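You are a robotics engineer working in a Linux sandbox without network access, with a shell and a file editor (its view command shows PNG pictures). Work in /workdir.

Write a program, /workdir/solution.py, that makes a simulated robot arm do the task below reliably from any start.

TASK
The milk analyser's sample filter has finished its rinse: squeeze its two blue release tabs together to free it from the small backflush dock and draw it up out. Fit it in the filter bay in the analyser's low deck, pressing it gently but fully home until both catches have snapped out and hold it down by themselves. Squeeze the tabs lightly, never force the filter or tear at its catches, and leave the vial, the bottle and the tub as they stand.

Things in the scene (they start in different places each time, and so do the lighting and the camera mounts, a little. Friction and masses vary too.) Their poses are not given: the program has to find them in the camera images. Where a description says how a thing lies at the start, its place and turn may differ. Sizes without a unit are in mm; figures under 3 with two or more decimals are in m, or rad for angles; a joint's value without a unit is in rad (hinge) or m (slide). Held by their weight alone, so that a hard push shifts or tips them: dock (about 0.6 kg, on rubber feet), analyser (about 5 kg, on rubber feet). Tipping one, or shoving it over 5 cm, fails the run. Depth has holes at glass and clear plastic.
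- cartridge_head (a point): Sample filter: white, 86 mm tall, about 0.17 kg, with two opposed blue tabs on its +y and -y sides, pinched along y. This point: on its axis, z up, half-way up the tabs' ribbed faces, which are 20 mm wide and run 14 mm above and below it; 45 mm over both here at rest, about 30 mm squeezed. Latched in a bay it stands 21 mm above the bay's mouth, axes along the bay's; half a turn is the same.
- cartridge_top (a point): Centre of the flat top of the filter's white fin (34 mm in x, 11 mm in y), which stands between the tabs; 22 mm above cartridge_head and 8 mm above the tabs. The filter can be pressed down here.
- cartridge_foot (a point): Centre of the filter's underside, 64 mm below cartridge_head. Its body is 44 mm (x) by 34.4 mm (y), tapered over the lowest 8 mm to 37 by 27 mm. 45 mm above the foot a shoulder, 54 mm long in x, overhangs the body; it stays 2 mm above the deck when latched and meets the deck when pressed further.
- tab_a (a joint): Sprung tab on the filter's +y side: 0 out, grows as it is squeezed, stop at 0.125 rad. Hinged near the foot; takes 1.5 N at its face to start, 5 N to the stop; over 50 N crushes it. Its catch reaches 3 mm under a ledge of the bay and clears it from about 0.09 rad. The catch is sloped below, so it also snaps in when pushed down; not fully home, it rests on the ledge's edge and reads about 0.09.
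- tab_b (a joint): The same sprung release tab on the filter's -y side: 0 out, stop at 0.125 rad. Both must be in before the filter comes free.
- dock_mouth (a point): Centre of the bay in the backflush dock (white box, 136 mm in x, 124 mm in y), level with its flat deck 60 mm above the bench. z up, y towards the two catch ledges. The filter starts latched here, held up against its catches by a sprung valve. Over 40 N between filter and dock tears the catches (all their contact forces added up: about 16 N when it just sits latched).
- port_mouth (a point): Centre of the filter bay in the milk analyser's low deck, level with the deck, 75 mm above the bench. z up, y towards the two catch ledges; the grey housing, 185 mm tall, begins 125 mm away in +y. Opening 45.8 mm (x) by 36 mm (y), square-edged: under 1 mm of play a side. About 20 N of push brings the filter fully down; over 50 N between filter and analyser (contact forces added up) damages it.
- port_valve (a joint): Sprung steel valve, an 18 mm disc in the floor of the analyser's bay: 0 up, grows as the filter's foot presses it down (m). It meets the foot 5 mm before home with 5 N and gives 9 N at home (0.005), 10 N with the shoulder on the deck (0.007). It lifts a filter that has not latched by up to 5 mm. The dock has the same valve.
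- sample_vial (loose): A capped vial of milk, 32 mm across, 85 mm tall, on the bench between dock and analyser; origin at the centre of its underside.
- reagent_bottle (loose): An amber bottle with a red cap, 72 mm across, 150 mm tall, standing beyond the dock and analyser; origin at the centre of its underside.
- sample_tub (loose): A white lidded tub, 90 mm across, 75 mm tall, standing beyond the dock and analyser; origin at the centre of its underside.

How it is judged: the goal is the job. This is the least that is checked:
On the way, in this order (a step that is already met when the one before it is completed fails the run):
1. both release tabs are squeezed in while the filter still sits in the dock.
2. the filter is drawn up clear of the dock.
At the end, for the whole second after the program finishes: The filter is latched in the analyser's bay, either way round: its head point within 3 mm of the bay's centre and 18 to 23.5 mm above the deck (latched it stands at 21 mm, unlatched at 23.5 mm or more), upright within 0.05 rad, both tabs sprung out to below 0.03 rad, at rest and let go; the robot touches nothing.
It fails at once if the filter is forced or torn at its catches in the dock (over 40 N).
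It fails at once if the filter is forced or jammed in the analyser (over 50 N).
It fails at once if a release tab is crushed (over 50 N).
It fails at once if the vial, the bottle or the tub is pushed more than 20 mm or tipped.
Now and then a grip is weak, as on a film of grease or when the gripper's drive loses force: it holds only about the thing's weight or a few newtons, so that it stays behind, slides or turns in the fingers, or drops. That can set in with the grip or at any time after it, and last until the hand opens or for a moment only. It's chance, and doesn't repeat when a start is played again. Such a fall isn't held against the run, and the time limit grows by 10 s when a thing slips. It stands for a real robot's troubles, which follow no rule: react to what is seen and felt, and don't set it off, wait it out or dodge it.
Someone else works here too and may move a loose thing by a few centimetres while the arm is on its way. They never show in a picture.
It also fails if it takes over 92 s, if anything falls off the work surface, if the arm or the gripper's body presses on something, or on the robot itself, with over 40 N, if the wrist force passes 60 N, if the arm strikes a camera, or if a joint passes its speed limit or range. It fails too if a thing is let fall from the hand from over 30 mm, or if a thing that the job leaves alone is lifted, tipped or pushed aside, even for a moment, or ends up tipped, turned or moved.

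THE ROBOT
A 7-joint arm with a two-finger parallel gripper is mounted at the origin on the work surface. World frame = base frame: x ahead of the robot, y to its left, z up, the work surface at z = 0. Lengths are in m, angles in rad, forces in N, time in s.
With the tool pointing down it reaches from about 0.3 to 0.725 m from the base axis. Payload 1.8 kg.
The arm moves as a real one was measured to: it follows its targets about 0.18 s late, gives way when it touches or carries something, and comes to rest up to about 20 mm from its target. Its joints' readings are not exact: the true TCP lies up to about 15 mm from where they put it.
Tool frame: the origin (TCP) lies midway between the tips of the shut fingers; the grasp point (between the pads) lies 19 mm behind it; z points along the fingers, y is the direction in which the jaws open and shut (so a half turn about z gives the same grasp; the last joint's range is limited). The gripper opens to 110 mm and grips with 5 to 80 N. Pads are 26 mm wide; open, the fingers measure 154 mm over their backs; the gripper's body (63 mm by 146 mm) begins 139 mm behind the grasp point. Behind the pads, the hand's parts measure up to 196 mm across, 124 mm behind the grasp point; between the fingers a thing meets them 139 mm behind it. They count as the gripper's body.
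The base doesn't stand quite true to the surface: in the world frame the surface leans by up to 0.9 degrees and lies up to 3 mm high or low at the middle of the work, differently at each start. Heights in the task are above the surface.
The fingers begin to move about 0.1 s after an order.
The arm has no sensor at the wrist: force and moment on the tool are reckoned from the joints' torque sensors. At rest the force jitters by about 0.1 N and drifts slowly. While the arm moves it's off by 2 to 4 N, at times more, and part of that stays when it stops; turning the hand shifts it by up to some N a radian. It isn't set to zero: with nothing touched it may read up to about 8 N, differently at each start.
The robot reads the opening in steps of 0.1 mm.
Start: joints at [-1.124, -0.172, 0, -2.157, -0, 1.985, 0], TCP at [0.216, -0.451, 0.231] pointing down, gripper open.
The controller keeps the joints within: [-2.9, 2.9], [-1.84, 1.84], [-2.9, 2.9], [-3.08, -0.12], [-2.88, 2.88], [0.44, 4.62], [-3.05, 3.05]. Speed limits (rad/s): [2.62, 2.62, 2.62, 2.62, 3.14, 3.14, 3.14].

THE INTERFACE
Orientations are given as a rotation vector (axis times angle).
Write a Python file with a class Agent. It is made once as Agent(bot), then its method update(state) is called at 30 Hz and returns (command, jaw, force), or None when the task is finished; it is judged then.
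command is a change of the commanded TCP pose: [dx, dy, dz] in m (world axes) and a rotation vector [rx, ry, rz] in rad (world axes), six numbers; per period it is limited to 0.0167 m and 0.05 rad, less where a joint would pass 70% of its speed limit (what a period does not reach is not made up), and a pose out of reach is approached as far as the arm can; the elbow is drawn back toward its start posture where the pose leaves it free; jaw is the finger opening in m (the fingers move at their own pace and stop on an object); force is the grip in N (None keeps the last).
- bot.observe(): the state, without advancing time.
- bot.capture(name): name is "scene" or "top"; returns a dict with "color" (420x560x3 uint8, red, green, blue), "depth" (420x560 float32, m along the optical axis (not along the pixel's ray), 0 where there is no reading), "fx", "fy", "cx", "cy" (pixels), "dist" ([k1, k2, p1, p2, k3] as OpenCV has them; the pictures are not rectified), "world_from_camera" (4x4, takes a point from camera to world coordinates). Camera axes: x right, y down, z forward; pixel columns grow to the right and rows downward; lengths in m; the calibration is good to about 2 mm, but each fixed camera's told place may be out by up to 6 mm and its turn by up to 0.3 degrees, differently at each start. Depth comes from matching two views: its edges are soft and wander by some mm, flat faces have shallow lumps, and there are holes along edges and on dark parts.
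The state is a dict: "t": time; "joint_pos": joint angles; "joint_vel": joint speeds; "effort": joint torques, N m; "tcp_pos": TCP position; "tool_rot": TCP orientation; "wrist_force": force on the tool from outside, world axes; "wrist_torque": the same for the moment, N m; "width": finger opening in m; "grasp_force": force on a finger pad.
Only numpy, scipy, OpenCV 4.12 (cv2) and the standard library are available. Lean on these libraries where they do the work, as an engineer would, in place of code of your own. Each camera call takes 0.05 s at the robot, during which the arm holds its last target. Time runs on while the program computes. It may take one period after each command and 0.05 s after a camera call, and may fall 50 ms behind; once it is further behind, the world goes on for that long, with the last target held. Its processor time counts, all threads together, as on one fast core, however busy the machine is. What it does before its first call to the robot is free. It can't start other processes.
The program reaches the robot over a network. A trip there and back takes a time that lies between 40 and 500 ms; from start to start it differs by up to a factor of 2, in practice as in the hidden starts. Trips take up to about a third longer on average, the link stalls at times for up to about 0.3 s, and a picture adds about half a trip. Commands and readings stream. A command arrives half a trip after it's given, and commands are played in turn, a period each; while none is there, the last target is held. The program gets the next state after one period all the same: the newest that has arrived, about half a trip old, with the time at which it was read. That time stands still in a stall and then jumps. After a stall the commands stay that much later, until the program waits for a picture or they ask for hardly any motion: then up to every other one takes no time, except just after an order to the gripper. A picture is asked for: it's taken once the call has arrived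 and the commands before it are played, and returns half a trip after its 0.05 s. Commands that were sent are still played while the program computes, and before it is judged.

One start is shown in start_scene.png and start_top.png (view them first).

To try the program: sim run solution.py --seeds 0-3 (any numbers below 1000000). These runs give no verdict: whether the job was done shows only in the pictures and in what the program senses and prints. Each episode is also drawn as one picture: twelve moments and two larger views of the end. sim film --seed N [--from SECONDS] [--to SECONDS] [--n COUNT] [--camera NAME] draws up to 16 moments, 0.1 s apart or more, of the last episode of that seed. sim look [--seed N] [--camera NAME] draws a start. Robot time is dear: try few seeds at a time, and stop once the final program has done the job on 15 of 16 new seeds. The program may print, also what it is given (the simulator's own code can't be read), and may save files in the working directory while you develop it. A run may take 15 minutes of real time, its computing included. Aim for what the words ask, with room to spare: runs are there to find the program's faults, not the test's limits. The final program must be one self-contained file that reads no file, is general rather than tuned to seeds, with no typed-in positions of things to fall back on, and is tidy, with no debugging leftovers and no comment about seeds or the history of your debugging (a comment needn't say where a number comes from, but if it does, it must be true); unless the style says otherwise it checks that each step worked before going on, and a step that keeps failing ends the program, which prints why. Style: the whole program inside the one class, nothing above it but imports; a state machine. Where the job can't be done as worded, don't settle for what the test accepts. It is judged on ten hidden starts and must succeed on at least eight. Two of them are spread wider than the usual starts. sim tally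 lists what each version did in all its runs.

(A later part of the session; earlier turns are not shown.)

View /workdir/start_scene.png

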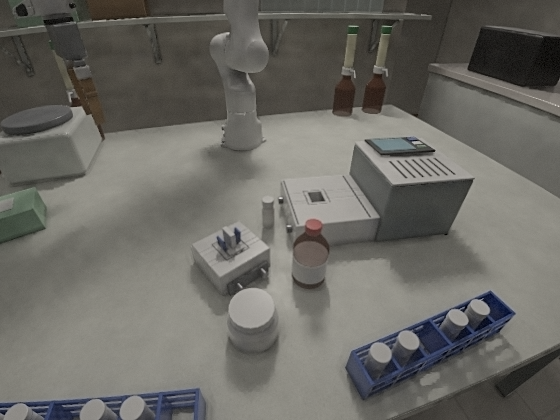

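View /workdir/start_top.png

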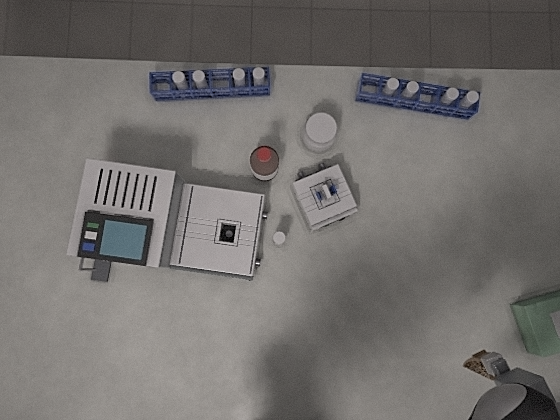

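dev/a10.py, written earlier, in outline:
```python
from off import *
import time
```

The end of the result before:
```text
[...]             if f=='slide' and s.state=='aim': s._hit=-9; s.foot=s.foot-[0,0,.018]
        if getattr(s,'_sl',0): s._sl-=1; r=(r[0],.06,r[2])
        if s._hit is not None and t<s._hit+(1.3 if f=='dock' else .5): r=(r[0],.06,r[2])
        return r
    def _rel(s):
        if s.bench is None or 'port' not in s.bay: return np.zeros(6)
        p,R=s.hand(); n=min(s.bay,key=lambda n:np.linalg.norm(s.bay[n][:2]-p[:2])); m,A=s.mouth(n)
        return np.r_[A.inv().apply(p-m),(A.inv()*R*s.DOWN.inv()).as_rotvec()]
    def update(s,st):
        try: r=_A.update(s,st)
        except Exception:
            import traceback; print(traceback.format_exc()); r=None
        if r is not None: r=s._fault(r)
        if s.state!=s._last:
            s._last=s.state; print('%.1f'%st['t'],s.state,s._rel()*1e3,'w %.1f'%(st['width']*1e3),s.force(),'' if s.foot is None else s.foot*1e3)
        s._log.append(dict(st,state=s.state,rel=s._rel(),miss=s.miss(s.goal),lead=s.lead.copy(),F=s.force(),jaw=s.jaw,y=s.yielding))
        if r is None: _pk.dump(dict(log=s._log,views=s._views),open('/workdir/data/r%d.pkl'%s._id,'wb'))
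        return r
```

```bash
cd /workdir && cat > dev/a14.py <<'E'
from a10 import *
cases = ((0, 0), 0), ((0.09, 0), 0.003), ((0, 0.09), 0.003), ((0.09, 0.09), 0.004), ((0.02, 0.02), 0.012)
for id in IDS:
    d=load(id)
    try: a=replay(d)
    except Exception as e: print(id,'x'); continue
    for r in d['views'][2:]:
        v=r['view']
        if r['state'] in('press','verify','release') or (r['state']=='search'):
            a.bay=dict(r['bay']);a.now=r['now'];a.error=r['error']
            m,A=a.mouth('port')
            if v['camera']=='top':
                W=v['world_from_camera'].copy(); W[:3,3]+=a.top_shift+[0,0,a.level(a.bench-a.top_bench,m)]; v=dict(v,world_from_camera=W)
            mm=a.matcher(v,m+[0,0,.02],.045,grey_share=1)
            c=np.array([a.seated_cost(mm,'port',*k) for k in cases])
            t=a.spot_tabs(v,a.bench,a.bay['port'],.06,.075)
            print(id,'%.0f'%r['now']['t'],r['state'],v['camera'],'obl %.2f'%a.obliqueness(*a.over('port',0)),c[0].round(),c[1:]-c[0],None if t is None else (t-a.bay['port'])[:2]*1e3)
E
cd dev; python3 a14.py
```

```bash
cd /workdir && sim tally | tail -30
```

```text
1219857 43 verify scene obl 0.43 740.0 [182.9 104.1 263.9 276.5] [ -2.2   3.1]
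1221692 31 search top obl 0.74 1093.0 [133.9  67.8 222.9  30.0] [  1.0   2.2]
1221692 32 search scene obl 0.74 1366.0 [-24.5 -99.4 -99.3 -373.8] [ -7.4   3.1]
1221692 37 search scene obl 0.74 1517.0 [ 14.1 -96.5 -71.5 -319.5] [ -5.7   2.9]
1221692 47 verify scene obl 0.74 983.0 [218.3 136.1 300.5 475.3] [  1.6   0.5]
1221714 24 search top obl 0.32 1532.0 [  0.4  -2.1  -4.5  21.4] None
1221714 24 search scene obl 0.32 416.0 [  5.1  12.7  17.1 -63.2] None
1221714 55 search top obl 0.32 1551.0 [ -2.3 -10.0  -9.0  16.8] None
1221714 55 search scene obl 0.32 411.0 [  6.8  14.6  17.2 -60.8] None
1221714 89 verify scene obl 0.32 450.0 [161.1 152.1 338.1 417.6] [ -6.2   5.7]
1221739 42 verify scene obl 0.68 690.0 [258.9 198.1 435.5 604.7] [  2.8  -0.1]
1230114 35 release scene obl 0.28 920.0 [ 99.8  -7.9 176.6 310.0] [  8.5   0.1]
1230114 40 press scene obl 0.28 707.0 [227.8 193.0 335.6 369.8] [  9.4  -0.6]
1230114 42 press scene obl 0.28 534.0 [244.4 220.0 443.7 510.6] [  3.0   0.5]
1232077 30 release scene obl 0.30 763.0 [ 95.5 -69.7 142.9 238.7] [  2.3   3.4]
1232077 35 press scene obl 0.30 497.0 [158.5 162.9 316.6 296.2] [  7.4  -2.5]
1232077 38 press scene obl 0.30 552.0 [171.7 144.2 361.6 381.2] [ -1.1   2.1]
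1233158 39 verify scene obl 0.44 757.0 [276.5 241.4 485.1 500.9] [  0.3   0.2]
1233963 37 verify scene obl 0.46 1072.0 [229.5 233.2 463.3 622.0] [  3.1  -0.5]
1234179 24 search top obl 0.50 3911.0 [ 24.4 -12.1  14.9  -5.5] [-28.2  -8.0]
1234179 25 search scene obl 0.50 2527.0 [ -5.4 -29.5 -26.2 -105.2] [-42.1  -8.6]
1234179 55 search top obl 0.48 1153.0 [-92.8 -79.3 -244.9 -16.7] None
1234179 55 search scene obl 0.48 377.0 [ 22.2  28.9  34.8  -7.9] None
1234179 89 verify scene obl 0.48 701.0 [315.6 219.4 514.0 583.3] [  1.0   1.2]
1235641 41 verify scene obl 0.88 672.0 [164.5 109.5 246.1 414.2] [  2.6  -2.6]
1237023 34 release scene obl 0.70 1452.0 [125.6 -174.3 156.5 517.7] [  3.8   1.6]
1237023 40 press scene obl 0.70 1028.0 [243.5 224.7 451.2 580.4] [  9.5  -6.1]
1237023 42 press scene obl 0.70 1147.0 [257.5 168.8 486.9 654.0] [  3.0  -1.3]
1240389 42 verify scene obl 0.97 1164.0 [ 89.7  71.5 135.8 454.8] [  9.6 -19.0]
1241574 34 release scene obl 0.63 1114.0 [126.9 -206.2  -2.0 278.3] [  3.4   1.5]
1241574 40 press scene obl 0.63 842.0 [210.4 232.3 393.9 471.4] [  8.5  -5.0]
1241574 42 press scene obl 0.63 632.0 [262.9 176.6 415.6 586.4] [  2.2  -0.6]
1242434 31 release scene obl 0.81 1220.0 [124.7 -110.5  13.7 453.4] [  2.4   0.1]
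1242434 37 press scene obl 0.81 1029.0 [106.4 113.0 219.8 532.8] [  8.9 -18.1]
1242434 39 press scene obl 0.81 1258.0 [171.0 129.7 290.3 585.7] [  1.2  -0.9]
1242989 27 search top obl 0.73 1577.0 [ 83.2 -29.2  68.2 -85.9] None
1242989 27 search scene obl 0.73 497.0 [ 12.5  14.9  18.4 -12.7] None
1242989 55 search top obl 0.76 1322.0 [ 17.9   5.2  21.1  27.7] None
1242989 55 search scene obl 0.76 630.0 [  9.9  14.4  13.0 -55.3] None
1244539 32 release scene obl 0.26 1177.0 [131.8 -95.8 334.4 207.5] [  3.1   2.3]
1244539 37 press scene obl 0.26 897.0 [401.5 389.0 800.9 614.0] [  6.4  -1.6]
1244539 40 press scene obl 0.26 1005.0 [460.8 378.9 881.5 538.7] [  2.9   0.4]
1245093 19 search top obl 0.75 931.0 [-21.4   0.2 -42.5  19.7] None
1245093 20 search scene obl 0.75 419.0 [ 10.3  23.7  12.4  24.6] None
1245093 58 verify scene obl 0.75 553.0 [223.4 196.7 384.8 542.4] [  1.0  -0.8]
1246130 34 release scene obl 0.69 1711.0 [120.1 -199.1 159.1 349.5] [  2.1   3.1]
1246130 39 press scene obl 0.69 1125.0 [234.3 191.1 430.0 545.7] [  5.9  -0.3]
1246130 42 press scene obl 0.69 1335.0 [300.6 183.7 511.8 530.4] [  2.0   1.0]
1247095 32 release scene obl 0.14 1407.0 [205.5 -10.1 401.5 337.3] [  5.4   2.6]
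1247095 37 press scene obl 0.14 1089.0 [392.6 311.7 646.5 633.0] [  6.8   1.0]
1247095 40 press scene obl 0.14 1135.0 [429.6 279.4 726.5 551.4] [  3.0   0.4]
1249904 53 verify scene obl 0.37 579.0 [288.1 213.0 497.9 485.2] [  0.5   1.6]
1251688 42 verify scene obl 0.73 448.0 [143.3 130.1 292.8 460.9] [  3.9  -1.7]
1252198 35 release scene obl 0.65 1017.0 [212.4 -27.6 213.1 555.8] [  2.5   2.3]
1252198 41 press scene obl 0.65 667.0 [280.3 187.5 412.0 610.5] [  1.7   1.4]
1252198 44 press scene obl 0.65 869.0 [264.8 151.9 389.1 611.6] [ -2.9   3.1]
```

```text
versions 1-6: 23 runs
version 7, dev/run2.py: 4 runs, on seeds 30-33; peak wrist force 8 N, highest fall 96 mm, largest shift of a thing to be left alone 0 mm
version 8, dev/run.py: 1 runs, on seeds 14; peak wrist force 16 N, highest fall 0 mm, largest shift of a thing to be left alone 0 mm
version 9, dev/f_dock.py: 1 runs, on seeds 34; peak wrist force 18 N, highest fall 0 mm, largest shift of a thing to be left alone 0 mm
version 10, dev/f_port.py: 1 runs, on seeds 35; peak wrist force 19 N, highest fall 12 mm, largest shift of a thing to be left alone 0 mm
version 11, dev/f_miss.py: 1 runs, on seeds 36; peak wrist force 20 N, highest fall 0 mm, largest shift of a thing to be left alone 0 mm
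version 12, dev/f_carry0.8.py: 1 runs, on seeds 31; peak wrist force 9 N, highest fall 57 mm, largest shift of a thing to be left alone 0 mm
version 13, dev/f_carry0.35.py: 2 runs, on seeds 37-38; peak wrist force 20 N, highest fall 66 mm, largest shift of a thing to be left alone 2 mm
version 14, dev/f_slide.py: 1 runs, on seeds 40; peak wrist force 18 N, highest fall 0 mm, largest shift of a thing to be left alone 0 mm
version 15, dev/f_miss.py: 1 runs, on seeds 39; peak wrist force 17 N, highest fall 0 mm, largest shift of a thing to be left alone 0 mm
version 16, dev/f_slide.py: 1 runs, on seeds 41; peak wrist force 20 N, highest fall 0 mm, largest shift of a thing to be left alone 0 mm
version 17, solution.py as it stands: 8 runs, on seeds 100-107; peak wrist force 23 N, highest fall 0 mm, largest shift of a thing to be left alone 0 mm
version 18, dev/run.py: 3 runs, on seeds 102,104,106; peak wrist force 20 N, highest fall 0 mm, largest shift of a thing to be left alone 0 mm
```

```bash
cd /workdir && cat dev/log.py; python3 dev/log.py 1251688 17 32 5; python3 dev/log.py 1221739 17 32 5
```

```text
import pickle,sys,numpy as np
np.set_printoptions(precision=1,suppress=True,linewidth=200,formatter={'float':lambda x:'%5.1f'%x})
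L=pickle.load(open('/workdir/data/r%s.pkl'%sys.argv[1],'rb'))['log'];a,b,n=map(float,sys.argv[2:5])
for l in [l for l in L if a<=l['t']<=b][::int(n)]:
    print('%5.2f %-8s'%(l['t'],l['state']),l['rel']*1e3,'lead',l['lead'][:3]*1e3,'F',l['F'],'w %.1f g %.1f'%(l['width']*1e3,l['grasp_force']),'Y'*l['y'])
17.02 carry    [ -5.0  14.7 120.0  -9.9  -1.4  26.9] lead [ -2.8   2.1   8.8] F [ -0.3  -2.0  -2.4] w 27.6 g 15.0 
17.19 carry    [ -6.4  44.4 119.4  -6.4  -0.5  77.6] lead [ -2.8   2.1   8.8] F [ -0.1  -1.1  -1.4] w 27.6 g 15.0 
17.36 carry    [-10.2  81.7 118.7  -5.1  -0.7 133.3] lead [ -2.8   2.1   8.8] F [ -0.2  -1.5  -1.6] w 27.6 g 15.0 
17.52 carry    [-17.1 120.0 118.0  -5.2  -0.9 190.5] lead [ -2.8   2.1   8.8] F [ -0.9   0.0  -1.7] w 27.6 g 15.0 
17.68 carry    [-42.6 -110.2 103.9  -7.3  -3.5 -168.7] lead [ -2.8   2.1   8.8] F [ -0.5  -0.2  -2.1] w 27.6 g 15.0 
17.85 carry    [-32.5 -73.0 105.6  -7.9 -10.3 -110.6] lead [ -2.8   2.1   8.8] F [ -1.8  -0.0  -1.5] w 27.6 g 15.0 
18.02 aim      [-22.5 -40.0 105.4  -4.1 -13.2 -60.4] lead [ -2.8   2.1   8.4] F [ -1.6  -1.2  -2.0] w 27.6 g 15.0 
18.18 aim      [-14.4 -14.4 104.1   1.8 -12.3 -22.4] lead [ -0.2   2.1   8.4] F [  0.6  -0.1  -1.7] w 27.6 g 15.0 
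18.35 aim      [ -9.2   0.3 103.0   6.6 -10.4  -0.8] lead [  2.1   3.8   8.4] F [ -2.1   0.6  -0.2] w 27.6 g 15.0 
18.51 aim      [ -7.5   3.7 101.6   8.5  -8.4   4.2] lead [  3.9   3.3   7.2] F [ -0.6  -0.7  -0.4] w 27.6 g 15.0 
18.68 aim      [ -6.2   3.2  99.6  10.3  -5.3   2.6] lead [  5.4   2.4   6.6] F [ -1.7  -0.3  -1.0] w 27.6 g 15.0 
18.86 aim      [ -3.3   4.2  98.9  12.7  -3.2   3.3] lead [  6.2   1.4   6.2] F [  0.7   1.3  -1.3] w 27.6 g 15.0 
19.02 aim      [ -1.5   4.8  98.1  14.2  -0.9   3.5] lead [  6.5  -0.0   6.1] F [ -0.2   0.8  -1.1] w 27.6 g 15.0 
19.18 aim      [ 21.8 -15.4  97.4  -3.7  13.9   4.7] lead [  6.1  -1.3   6.3] F [  0.0  -0.9  -0.2] w 27.6 g 15.0 
20.07 aim      [ 21.8 -15.4  97.4  -3.8  13.9   4.7] lead [  6.0  -1.5   6.5] F [  0.1   0.4  -1.1] w 27.6 g 15.0 
20.25 aim      [ 21.7 -15.1  97.4  -3.8  13.9   4.0] lead [  6.0  -1.5   6.5] F [  0.1   0.3  -1.2] w 27.6 g 15.0 
20.42 aim      [ 21.3 -11.7  97.2  -3.7  14.1   2.9] lead [  6.0  -1.5   6.5] F [  0.0   0.3  -0.6] w 27.6 g 15.0 
20.57 aim      [ 19.0  -7.0  95.4  -4.0  18.0   3.5] lead [  6.0  -1.5   6.5] F [ -1.8  -0.2  -0.7] w 27.6 g 15.0 
20.75 aim      [ 13.2  -3.4  92.1  -5.5  25.7   3.5] lead [  4.9  -1.5   6.5] F [ -0.2   1.0  -1.2] w 27.6 g 15.0 
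20.90 aim      [  6.8  -0.7  90.8  -7.7  30.2   3.8] lead [  2.2  -1.7   6.5] F [ -0.4   1.1  -1.0] w 27.6 g 15.0 
21.08 aim      [  4.7  -0.2  89.9  -8.3  24.2   2.9] lead [  0.1  -2.3   6.5] F [ -0.4   0.1   0.0] w 27.6 g 15.0 
21.26 aim      [  4.0  -0.9  84.0  -7.4  14.9   1.3] lead [ -2.0  -2.6   6.5] F [ -0.3   1.1   0.9] w 27.6 g 15.0 
21.43 aim      [  1.7  -1.2  74.9  -6.5   7.2   0.4] lead [ -3.5  -2.6   6.5] F [  0.0  -0.0  -2.0] w 27.6 g 15.0 
21.58 aim      [ -1.0  -1.5  67.2  -5.9   1.1   0.5] lead [ -4.4  -2.3   6.4] F [ -0.0   0.6   0.0] w 27.6 g 15.0 
21.75 aim      [ -3.5  -1.9  62.4  -5.6  -3.1   0.6] lead [ -4.4  -1.8   6.7] F [  0.5   1.0  -2.7] w 27.6 g 15.0 
21.91 aim      [ -5.2  -2.1  62.0  -5.7  -6.0   0.8] lead [ -3.9  -1.1   7.7] F [  0.2   0.4  -2.2] w 27.6 g 15.0 
22.08 aim      [ -6.0  -2.2  63.1  -5.7  -8.4   0.9] lead [ -3.1  -0.2   8.4] F [  0.5   1.3  -1.7] w 27.6 g 15.0 
22.26 aim      [ -5.9  -2.0  63.9  -5.4  -9.8   1.1] lead [ -1.9   1.0   8.8] F [  0.9   0.9  -1.2] w 27.6 g 15.0 
22.43 aim      [ -5.9  -1.9  64.0  -5.2  -9.9   1.2] lead [ -0.8   2.1   9.1] F [  1.0   0.8  -1.3] w 27.6 g 15.0 
22.58 aim      [ -5.9  -1.8  64.0  -4.9  -9.9   1.4] lead [  0.6   3.3   9.9] F [  1.5   1.3  -1.5] w 27.6 g 15.0 
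22.75 aim      [ -5.9  -1.5  64.0  -4.7  -9.9   1.9] lead [  2.0   4.1  10.7] F [  1.4   2.1  -2.0] w 27.6 g 15.0 
22.92 aim      [ -5.9  -1.1  64.0  -4.5 -10.0   2.5] lead [  3.4   4.7  11.5] F [  0.7   2.1  -1.9] w 27.6 g 15.0 
23.08 aim      [ -4.8  -0.6  65.0  -4.0 -12.1   3.1] lead [  4.5   5.2  11.8] F [  0.0   1.2  -0.7] w 27.6 g 15.0 
23.26 aim      [ -2.6  -0.3  67.1  -3.3 -16.5   3.1] lead [  4.8   5.3  11.5] F [  0.4   0.1  -0.5] w 27.6 g 15.0 
23.42 aim      [ -0.6  -0.2  68.8  -2.6 -20.4   2.7] lead [  4.5   5.3  10.5] F [  0.1  -1.6  -1.3] w 27.6 g 15.0 
23.58 aim      [  0.4  -0.2  69.9  -2.3 -21.9   2.2] lead [  3.8   5.3   9.2] F [ -0.0  -1.2  -1.2] w 27.6 g 15.0 
23.75 aim      [  0.3  -0.5  69.9  -2.4 -18.7   1.7] lead [  2.7   5.3   7.6] F [ -0.4  -0.7  -1.9] w 27.6 g 15.0 
24.53 aim      [ -2.6  -1.5  65.1  -0.5   1.4  -1.3] lead [  2.1   5.3   6.8] F [ -0.4  -0.6  -0.8] w 27.6 g 15.0 
24.72 aim      [ -2.5  -1.5  65.2  -0.5   1.3  -1.3] lead [  1.9   5.3   6.8] F [ -0.3  -1.0   0.6] w 27.6 g 15.0 
24.88 aim      [ -2.6  -1.3  65.1  -0.5   1.6  -1.1] lead [  1.1   5.3   6.8] F [  0.1  -1.3   0.3] w 27.6 g 15.0 
25.03 aim      [ -3.1  -0.8  63.7  -0.5   4.1  -0.1] lead [  1.0   5.5   6.7] F [ -0.5   0.5   0.1] w 27.6 g 15.0 
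25.22 aim      [ -3.9  -0.1  61.9  -0.6   7.6   1.3] lead [  1.4   5.7   6.3] F [ -1.5   1.8  -1.2] w 27.6 g 15.0 
25.36 aim      [ -4.0   0.1  61.6  -0.6   8.1   1.6] lead [  1.9   5.7   6.1] F [ -1.2   1.2  -1.5] w 27.6 g 15.0 
25.55 aim      [ -4.1   0.2  61.6  -0.5   8.2   1.9] lead [  2.9   5.7   5.5] F [ -1.2   1.1  -1.5] w 27.6 g 15.0 
25.69 aim      [ -4.1   0.3  61.6  -0.5   8.2   2.0] lead [  3.9   5.7   4.8] F [ -1.2   1.4  -1.8] w 27.6 g 15.0 
25.86 aim      [ -4.1   0.3  61.6  -0.5   8.3   1.9] lead [  4.9   5.7   4.1] F [ -1.0   1.2  -1.5] w 27.6 g 15.0 
26.04 aim      [ -4.2   0.1  61.2  -0.5   9.0   1.7] lead [  5.9   5.7   3.9] F [ -1.1   0.8  -2.1] w 27.6 g 15.0 
26.21 aim      [ -4.2   0.0  60.6  -0.4   9.5   1.5] lead [  7.0   5.7   3.9] F [ -1.1  -0.1  -1.8] w 27.6 g 15.0 
26.38 aim      [ -3.3   0.1  60.3  -0.1   7.4   1.3] lead [  7.4   5.7   4.1] F [ -1.0  -0.7  -2.3] w 27.6 g 15.0 
26.55 aim      [ -2.2   0.1  60.2   0.3   4.7   1.1] lead [  7.5   5.7   4.5] F [  0.8  -1.1  -0.1] w 27.6 g 15.0 
26.72 aim      [ -1.4   0.3  60.4   0.6   2.4   1.2] lead [  7.3   5.6   5.1] F [  0.9   0.2  -0.5] w 27.6 g 15.0 
26.88 insert   [ -1.0   0.5  60.5   0.8   1.2   1.3] lead [  7.0   5.4   5.4] F [ -0.6   0.1   0.2] w 27.6 g 15.0 
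27.04 insert   [ -0.8   0.7  60.6   0.9   0.5   1.2] lead [  6.8   5.3   5.4] F [ -0.6   0.0   0.4] w 27.6 g 15.0 
27.20 insert   [ -0.8   0.7  60.6   0.9   0.4   1.2] lead [  5.9   4.8   5.4] F [ -0.9   0.2   0.6] w 27.6 g 15.0 
27.38 insert   [ -0.6   0.7  60.6   1.0  -0.0   1.1] lead [  5.0   4.0   5.4] F [ -1.0   0.1   0.6] w 27.6 g 15.0 
27.54 insert   [ -0.3   0.6  60.4   1.1  -0.5   0.9] lead [  4.4   3.2   5.4] F [ -0.7   0.3   0.6] w 27.6 g 15.0 
27.70 insert   [ -0.0   0.3  59.4   1.2  -0.3   0.3] lead [  3.8   2.4   5.4] F [ -0.1  -0.8  -0.5] w 27.6 g 15.0 
27.88 insert   [ -0.3  -0.2  57.2   1.2   0.0  -0.7] lead [  2.9   2.3   5.4] F [ -1.1   0.3  -2.3] w 27.6 g 15.0 
28.02 insert   [ -0.9  -0.8  55.2   1.2   0.4  -1.5] lead [  2.3   2.3   5.4] F [ -0.8   0.3  -1.2] w 27.6 g 15.0 
28.20 insert   [ -1.8  -1.1  53.1   1.2   0.5  -1.9] lead [  2.2   2.4   5.4] F [ -0.6  -0.4  -2.4] w 27.6 g 15.0 Y
28.38 insert   [ -2.6  -0.9  51.1   1.3   0.4  -1.2] lead [  2.2   2.4   5.4] F [ -1.3   0.2  -2.4] w 27.6 g 15.0 Y
28.54 insert   [ -3.0  -0.6  49.0   1.4  -0.0  -0.6] lead [  2.2   2.4   5.4] F [ -0.4  -2.0   0.6] w 27.6 g 15.0 Y
28.72 insert   [ -3.0  -0.8  45.8   1.6  -0.4  -0.9] lead [  2.1   2.0   5.4] F [ -1.3  -2.4   1.1] w 27.6 g 15.0 Y
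28.88 insert   [ -2.9  -1.3  42.8   1.7  -0.5  -1.8] lead [  2.1   1.6   5.4] F [ -0.7  -1.9  -0.1] w 27.6 g 15.0 Y
29.05 insert   [ -3.1  -1.2  38.8   1.8  -0.0  -1.6] lead [  2.1   1.6   5.4] F [  0.9  -1.5  -0.4] w 27.6 g 15.0 Y
29.21 insert   [ -3.2  -1.2  35.4   1.9   0.1  -1.5] lead [  2.1   1.6   5.4] F [  0.3  -1.2  -0.7] w 27.6 g 15.0 Y
29.38 insert   [ -3.3  -1.3  32.0   2.0   0.1  -1.6] lead [  2.1   1.6   5.4] F [  0.2  -0.2  -1.8] w 27.6 g 15.0 Y
29.53 insert   [ -3.2  -1.2  29.1   2.1  -0.0  -1.6] lead [  2.1   1.6   5.4] F [  0.5  -0.3  -1.6] w 27.6 g 15.0 Y
29.70 insert   [ -3.2  -1.2  25.8   2.3  -0.0  -1.5] lead [  2.1   1.6   5.4] F [ -0.4   0.7  -0.2] w 27.6 g 15.0 Y
29.88 insert   [ -3.2  -1.2  22.3   2.4  -0.0  -1.4] lead [  2.1   1.6   5.4] F [  0.6  -0.1  -1.4] w 27.6 g 15.0 Y
30.04 insert   [ -3.2  -1.1  18.9   2.5  -0.0  -1.4] lead [  2.1   1.6   5.4] F [  0.1  -0.9  -1.0] w 27.6 g 15.0 Y
30.20 release  [ -3.2  -1.1  15.8   2.6  -0.0  -1.3] lead [  2.1   1.6   5.4] F [ -0.1  -0.0  -1.2] w 27.6 g 15.0 Y
30.37 release  [ -2.0  -1.0  15.4   3.0  -3.3  -1.3] lead [  3.8   2.9   5.4] F [ -1.4  -1.0   0.1] w 27.6 g 15.0 Y
30.54 release  [ -2.1  -1.0  15.3   3.0  -3.4  -1.3] lead [  7.0   5.4   5.4] F [ -1.7  -1.7   0.9] w 27.6 g 15.0 Y
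30.71 release  [ -2.0  -0.7  15.4   3.1  -3.5  -0.8] lead [  7.0   5.2   5.4] F [ -0.9  -2.0   1.0] w 27.6 g 15.0 Y
30.88 release  [ -1.9  -0.4  15.4   3.1  -3.7  -0.5] lead [  6.9   4.6   5.4] F [ -1.6  -3.5  -0.3] w 31.1 g 3.4 Y
31.04 release  [ -1.3  -0.5  15.9   3.2  -4.8  -0.9] lead [  6.8   3.7   5.4] F [ -1.8  -3.0  -0.5] w 41.1 g 0.0 Y
31.20 release  [ -0.8   0.4  16.4   3.4  -6.0   0.5] lead [  6.7   3.3   5.4] F [ -0.6  -1.8   0.3] w 51.6 g 0.0 Y
31.38 release  [ -0.7   0.1  16.4   3.4  -6.0  -0.1] lead [  6.4   3.0   6.7] F [ -0.2  -2.7   0.3] w 63.4 g 0.0 
31.54 release  [ -0.7  -0.4  16.4   3.3  -6.0  -1.0] lead [  5.6   3.0   6.7] F [  1.2  -0.8   0.0] w 65.9 g 0.0 
31.72 release  [ -0.2  -0.5  16.8   3.4  -6.8  -1.2] lead [  4.9   3.0   6.7] F [ -0.3  -1.0   0.0] w 66.0 g 0.0 
31.88 release  [  2.7  -0.0  19.1   4.0 -12.2  -1.1] lead [  4.3   3.0   6.7] F [ -1.0  -1.8   0.1] w 66.0 g 0.0 
17.01 carry    [ -1.8  -0.3 124.9  -3.2  -2.7   0.9] lead [ -1.9   2.5   9.7] F [  2.0  -1.6  -0.1] w 27.7 g 15.0 
17.17 carry    [ -2.9   4.5 124.9  -3.3  -2.2  13.1] lead [ -1.9   2.5   9.7] F [  0.2  -0.4  -0.8] w 27.7 g 15.0 
17.34 carry    [-13.0  18.3 123.4  -4.1   6.4  44.0] lead [ -1.9   2.5   9.7] F [  0.8  -1.6  -1.2] w 27.7 g 15.0 
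17.52 carry    [-35.1  41.2 123.9  -2.6  19.4  91.8] lead [ -1.9   2.5   9.7] F [  1.7  -1.1   0.6] w 27.7 g 15.0 
17.68 carry    [-60.3  68.4 125.7   0.2  22.3 149.1] lead [ -1.9   2.5   9.7] F [ -0.5  -0.4  -0.6] w 27.7 g 15.0 
17.85 carry    [-89.0  97.5 126.4   1.4  23.1 214.0] lead [ -1.9   2.5   9.7] F [ -0.2   0.9  -0.4] w 27.7 g 15.0 
18.01 carry    [-118.0 125.4 126.3   0.3  23.7 279.5] lead [ -1.9   2.5   9.7] F [  0.2  -0.9   0.6] w 27.7 g 15.0 
18.18 carry    [ 31.9 -123.7 111.0   3.9  23.0 -219.5] lead [ -1.9   2.5   9.7] F [  1.6   0.0  -0.8] w 27.7 g 15.0 
18.35 carry    [ 22.1 -85.4 110.7   2.1  22.7 -154.3] lead [ -1.9   2.5   9.7] F [ -0.7   1.0   0.3] w 27.7 g 15.0 
18.52 carry    [ 13.2 -51.6 110.5   1.3  22.0 -96.4] lead [ -1.9   2.5   9.7] F [ -1.2  -0.9  -0.4] w 27.7 g 15.0 
18.68 aim      [  6.4 -25.9 110.2   0.5  21.3 -51.0] lead [ -1.9   2.5   9.2] F [ -0.2   0.6  -0.7] w 27.7 g 15.0 
18.85 aim      [  1.2  -6.7 109.9  -0.6  20.6 -16.0] lead [ -2.1   2.5   9.2] F [ -0.8   1.7  -1.1] w 27.7 g 15.0 
19.02 aim      [ -1.1   1.1 109.5  -1.4  19.9  -1.2] lead [ -2.4   2.7   9.2] F [ -1.1  -0.1  -1.3] w 27.7 g 15.0 
19.18 aim      [ -1.0   1.6 105.8  -1.0  16.2   1.1] lead [ -2.4   2.2   8.7] F [ -0.3  -0.5  -0.2] w 27.7 g 15.0 
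19.35 aim      [ -1.6   0.8  99.6  -0.4  12.3   2.6] lead [ -2.4   1.9   7.4] F [ -0.8  -0.4  -1.4] w 27.7 g 15.0 
19.51 aim      [ -1.3   0.5  97.4  -0.0   8.4   3.0] lead [ -2.4   1.7   7.2] F [  0.6   0.6  -1.9] w 27.7 g 15.0 
20.35 aim      [ -3.0  -2.6  97.1  -6.1   8.6   2.0] lead [ -2.4   1.6   7.3] F [  0.4  -0.4   1.2] w 27.7 g 15.0 
20.50 aim      [ -3.0  -2.6  97.0  -6.1   8.6   2.0] lead [ -2.4   1.6   7.3] F [  0.7  -0.4   1.9] w 27.7 g 15.0 
20.67 aim      [ -1.7  -2.1  95.7  -5.3   2.6   2.6] lead [ -2.5   1.6   7.3] F [ -1.1  -0.1   2.0] w 27.7 g 15.0 
20.84 aim      [ -1.2  -1.0  91.8  -3.6  -3.7   3.6] lead [ -2.7   1.9   7.3] F [ -0.5   0.3   1.8] w 27.7 g 15.0 
21.02 aim      [ -2.0  -0.8  88.7  -3.3  -4.9   4.1] lead [ -2.7   2.3   7.3] F [  0.5  -1.0   1.1] w 27.7 g 15.0 
21.18 aim      [ -2.8  -0.9  84.2  -2.8  -7.7   4.2] lead [ -2.4   3.0   7.3] F [  1.0   0.5   2.3] w 27.7 g 15.0 
21.24 aim      [ -3.3  -1.0  82.1  -2.7  -8.6   4.2] lead [ -2.3   3.1   7.3] F [ -0.3   0.8   1.8] w 27.7 g 15.0 
21.52 aim      [ -6.3  -0.6  72.9  -2.1  -9.4   5.6] lead [ -1.1   3.6   7.3] F [ -2.0  -0.2   0.1] w 27.7 g 15.0 
21.68 aim      [ -6.5  -0.5  70.4  -1.7  -9.2   5.8] lead [  0.4   4.6   6.1] F [  0.3  -0.6   1.4] w 27.7 g 15.0 
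21.83 aim      [ -6.4  -0.5  68.7  -1.4  -8.3   5.7] lead [  2.1   5.5   4.7] F [ -0.1  -1.2   1.3] w 27.7 g 15.0 
22.01 aim      [ -6.5  -0.5  67.6  -1.3  -6.9   5.6] lead [  4.1   6.5   3.6] F [  0.4  -1.4   3.1] w 27.7 g 15.0 
22.18 aim      [ -6.2  -0.2  65.8  -1.0  -5.9   6.0] lead [  6.0   7.2   2.9] F [ -0.4  -1.2   1.8] w 27.7 g 15.0 
22.33 aim      [ -6.0   0.1  63.7  -0.5  -4.7   6.2] lead [  7.4   7.5   2.8] F [ -0.3   0.8   1.9] w 27.7 g 15.0 
22.50 aim      [ -5.3   0.4  61.9  -0.0  -3.1   6.4] lead [  8.6   7.6   3.4] F [ -0.6   1.4   3.1] w 27.7 g 15.0 
22.68 aim      [ -3.1   0.6  61.3   0.6  -3.1   5.9] lead [  9.4   7.6   4.2] F [ -0.2  -0.5   2.3] w 27.7 g 15.0 
22.84 aim      [ -1.2   0.6  61.5   1.0  -4.1   5.3] lead [  9.6   7.5   5.4] F [ -0.8  -1.1   1.7] w 27.7 g 15.0 
23.02 aim      [  0.6   0.5  62.1   1.5  -6.0   4.5] lead [  9.3   7.3   6.1] F [ -0.7   0.6   1.6] w 27.7 g 15.0 
23.17 aim      [  1.8   0.4  62.8   1.9  -7.7   3.9] lead [  8.5   7.0   6.7] F [  0.1  -0.3   0.4] w 27.7 g 15.0 
23.34 aim      [  2.7   0.4  63.6   2.3  -9.4   3.2] lead [  7.4   6.2   7.0] F [ -0.4   0.4   1.7] w 27.7 g 15.0 
23.52 aim      [  2.9   0.3  63.9   2.8  -9.9   2.5] lead [  6.1   5.4   7.1] F [ -1.1   0.4   0.9] w 27.7 g 15.0 
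23.68 aim      [  2.9   0.2  63.9   2.9  -9.9   1.9] lead [  4.5   4.5   7.7] F [ -0.8   0.3  -0.0] w 27.7 g 15.0 
23.83 aim      [  3.0  -0.1  63.9   2.8  -9.9   1.4] lead [  2.7   4.3   8.3] F [ -0.7  -0.2   1.2] w 27.7 g 15.0 
24.55 aim      [  1.8  -1.1  63.6   1.7  -9.1   1.6] lead [  1.0   3.7   8.8] F [  0.5  -1.3   3.3] w 27.7 g 15.0 
24.72 aim      [  1.8  -1.1  63.6   1.6  -8.9   1.5] lead [ -0.8   3.3   8.8] F [  1.0  -1.5   3.3] w 27.7 g 15.0 
24.89 aim      [  1.2  -1.0  63.4   1.4  -7.4   2.0] lead [ -1.9   3.1   8.8] F [  0.2  -2.0   3.2] w 27.7 g 15.0 
25.05 aim      [  0.8  -0.4  63.3   1.3  -6.2   3.0] lead [ -2.7   3.1   8.1] F [  0.3  -0.6   2.7] w 27.7 g 15.0 
25.23 aim      [  0.1   0.1  63.1   1.1  -4.4   4.1] lead [ -3.2   3.1   6.7] F [ -1.0  -0.4   1.9] w 27.7 g 15.0 
25.38 aim      [ -0.3   0.1  63.1   1.0  -3.5   4.3] lead [ -3.5   3.1   5.7] F [ -1.7   0.9   2.3] w 27.7 g 15.0 
25.56 aim      [ -0.3   0.1  63.0   0.9  -3.4   4.3] lead [ -4.1   3.1   4.3] F [ -1.3   1.2   2.3] w 27.7 g 15.0 
25.73 aim      [ -0.8   0.0  62.5   0.8  -2.4   4.3] lead [ -4.5   3.1   3.4] F [ -0.7   1.3   1.0] w 27.7 g 15.0 
25.88 aim      [ -1.9  -0.1  61.6   0.5  -0.3   4.4] lead [ -4.5   3.1   2.9] F [  0.4  -0.0  -0.1] w 27.7 g 15.0 
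26.06 aim      [ -3.2  -0.1  60.4   0.2   2.3   4.6] lead [ -4.1   3.2   2.8] F [  0.9  -1.2  -0.1] w 27.7 g 15.0 
26.22 aim      [ -3.8  -0.2  59.8   0.1   3.6   4.6] lead [ -3.5   3.4   2.8] F [  1.2  -0.4   0.5] w 27.7 g 15.0 
26.38 aim      [ -3.9  -0.3  59.7   0.1   3.9   4.3] lead [ -2.7   3.9   3.0] F [  0.9  -0.4   0.7] w 27.7 g 15.0 
26.55 aim      [ -3.9  -0.4  59.7   0.1   3.9   4.3] lead [ -1.5   4.7   3.7] F [  1.0  -0.4   0.7] w 27.7 g 15.0 
26.73 aim      [ -4.0  -0.2  59.7   0.0   3.9   4.5] lead [ -0.2   5.4   4.4] F [  1.0  -0.5   0.6] w 27.7 g 15.0 
26.88 insert   [ -4.0   0.1  59.7   0.0   3.9   5.1] lead [  1.0   5.6   4.7] F [ -0.1  -0.4   0.2] w 27.7 g 15.0 
27.06 insert   [ -4.1   0.6  59.7   0.0   3.9   4.3] lead [  2.3   5.6   4.7] F [ -0.1  -0.1  -0.6] w 27.7 g 15.0 
27.22 insert   [ -4.1   0.9  59.6   0.0   3.9   3.0] lead [  3.6   5.6   4.7] F [ -0.0   0.2  -0.3] w 27.7 g 15.0 
27.39 insert   [ -4.3   0.7  58.8  -0.1   5.3   1.4] lead [  5.0   5.6   4.7] F [ -0.2   0.1   0.7] w 27.7 g 15.0 
27.55 insert   [ -3.6   0.5  57.1  -0.0   5.1   0.1] lead [  6.0   5.6   4.7] F [ -0.9   0.1  -0.6] w 27.7 g 15.0 
27.72 insert   [ -2.2   0.4  54.8   0.3   3.6  -0.5] lead [  6.4   5.6   4.7] F [ -2.1   0.3  -0.3] w 27.7 g 15.0 
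27.89 insert   [ -0.8   0.4  52.5   0.7   1.8  -0.8] lead [  6.4   5.6   4.7] F [ -0.6   0.1   1.2] w 27.7 g 15.0 Y
28.06 insert   [  0.3  -0.1  51.0   0.9   0.5  -1.8] lead [  6.4   5.6   4.7] F [ -1.2  -1.6   2.0] w 27.7 g 15.0 Y
28.22 insert   [  1.1  -0.4  49.8   1.0  -0.6  -2.6] lead [  6.4   5.6   4.7] F [ -2.0  -0.7   1.9] w 27.7 g 15.0 Y
28.38 insert   [  1.8  -1.0  48.0   1.1  -0.7  -3.9] lead [  5.8   5.6   4.7] F [ -2.7  -0.8   2.0] w 27.7 g 15.0 Y
28.56 insert   [  1.2  -1.7  46.0   0.8   1.8  -5.0] lead [  5.2   5.6   4.7] F [ -2.5  -0.2   4.1] w 27.7 g 15.0 Y
28.73 insert   [  0.7  -1.9  42.8   0.9   2.0  -5.2] lead [  4.7   5.6   4.7] F [ -1.9  -1.3   2.7] w 27.7 g 15.0 Y
28.88 insert   [  0.6  -1.8  37.4   1.1   1.9  -5.0] lead [  4.7   5.4   4.7] F [ -1.4  -1.4   1.7] w 27.7 g 15.0 Y
29.06 insert   [  0.6  -1.7  33.9   1.2   2.2  -4.8] lead [  4.5   5.4   4.7] F [ -2.2  -0.4   0.4] w 27.7 g 15.0 Y
29.22 insert   [  0.5  -1.7  31.9   1.3   1.4  -4.7] lead [  4.5   5.4   4.7] F [ -0.7  -0.4   0.8] w 27.7 g 15.0 Y
29.39 insert   [  0.5  -1.6  28.8   1.5   0.7  -4.6] lead [  4.5   5.4   4.7] F [ -0.6   0.0   0.5] w 27.7 g 15.0 Y
29.55 insert   [  0.5  -1.6  25.5   1.6   0.5  -4.5] lead [  4.5   5.4   4.7] F [ -0.9  -0.0   1.5] w 27.7 g 15.0 Y
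29.73 insert   [  0.5  -1.5  21.8   1.8   0.6  -4.4] lead [  4.5   5.4   4.7] F [ -1.1  -0.8   1.3] w 27.7 g 15.0 Y
29.89 insert   [  0.5  -1.4  18.5   1.9   0.6  -4.3] lead [  4.4   5.0   4.7] F [ -1.6  -2.6   0.7] w 27.7 g 15.0 Y
30.05 release  [  0.6  -1.4  15.4   2.0   0.5  -4.2] lead [  4.3   5.0   4.7] F [ -1.7  -0.4   2.2] w 27.7 g 15.0 Y
30.22 release  [  0.6  -1.4  15.2   2.0   0.3  -4.2] lead [  2.8   5.1   4.7] F [ -3.7  -0.8   4.5] w 27.7 g 15.0 Y
30.39 release  [  0.6  -1.4  15.1   2.0   0.1  -4.1] lead [  0.1   5.6   4.7] F [ -3.6  -0.6   5.9] w 27.7 g 15.0 Y
30.56 release  [  0.6  -1.3  15.0   1.9   0.0  -4.0] lead [ -0.7   5.6   4.7] F [ -2.7  -0.9   5.4] w 27.7 g 15.0 Y
30.72 release  [  0.7  -1.3  15.2   1.9  -0.3  -3.9] lead [ -1.1   5.6   4.7] F [ -2.1  -1.5   4.0] w 28.1 g 12.5 Y
30.89 release  [  0.9  -1.2  15.6   2.0  -1.2  -4.2] lead [ -1.3   5.5   4.7] F [ -1.8  -0.3   2.5] w 38.1 g 0.0 Y
31.05 release  [  0.5   1.9  15.6   2.0  -1.1  -2.3] lead [ -1.5   5.5   4.7] F [ -1.1  -0.8   1.5] w 48.8 g 0.0 Y
31.22 release  [  0.2   3.5  15.5   2.0  -1.0  -1.2] lead [ -1.6   5.2   7.0] F [ -1.2   0.3   0.3] w 59.9 g 0.0 
31.38 release  [  0.1   3.4  15.4   2.0  -0.7  -1.2] lead [ -2.0   4.0   7.0] F [ -1.2  -0.3   0.5] w 65.8 g 0.0 
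31.56 release  [  0.2   3.4  15.5   2.0  -1.0  -1.3] lead [ -2.8   2.4   7.0] F [ -1.3  -1.0   0.1] w 66.0 g 0.0 
31.71 release  [  1.1   3.2  17.7   2.3  -4.9  -1.9] lead [ -3.2   1.1   7.0] F [ -1.2  -0.1  -0.1] w 66.0 g 0.0 
31.88 release  [  3.5   2.3  25.3   3.2 -16.3  -4.0] lead [ -3.2   1.1   7.0] F [ -0.6  -0.3   1.0] w 66.0 g 0.0
```

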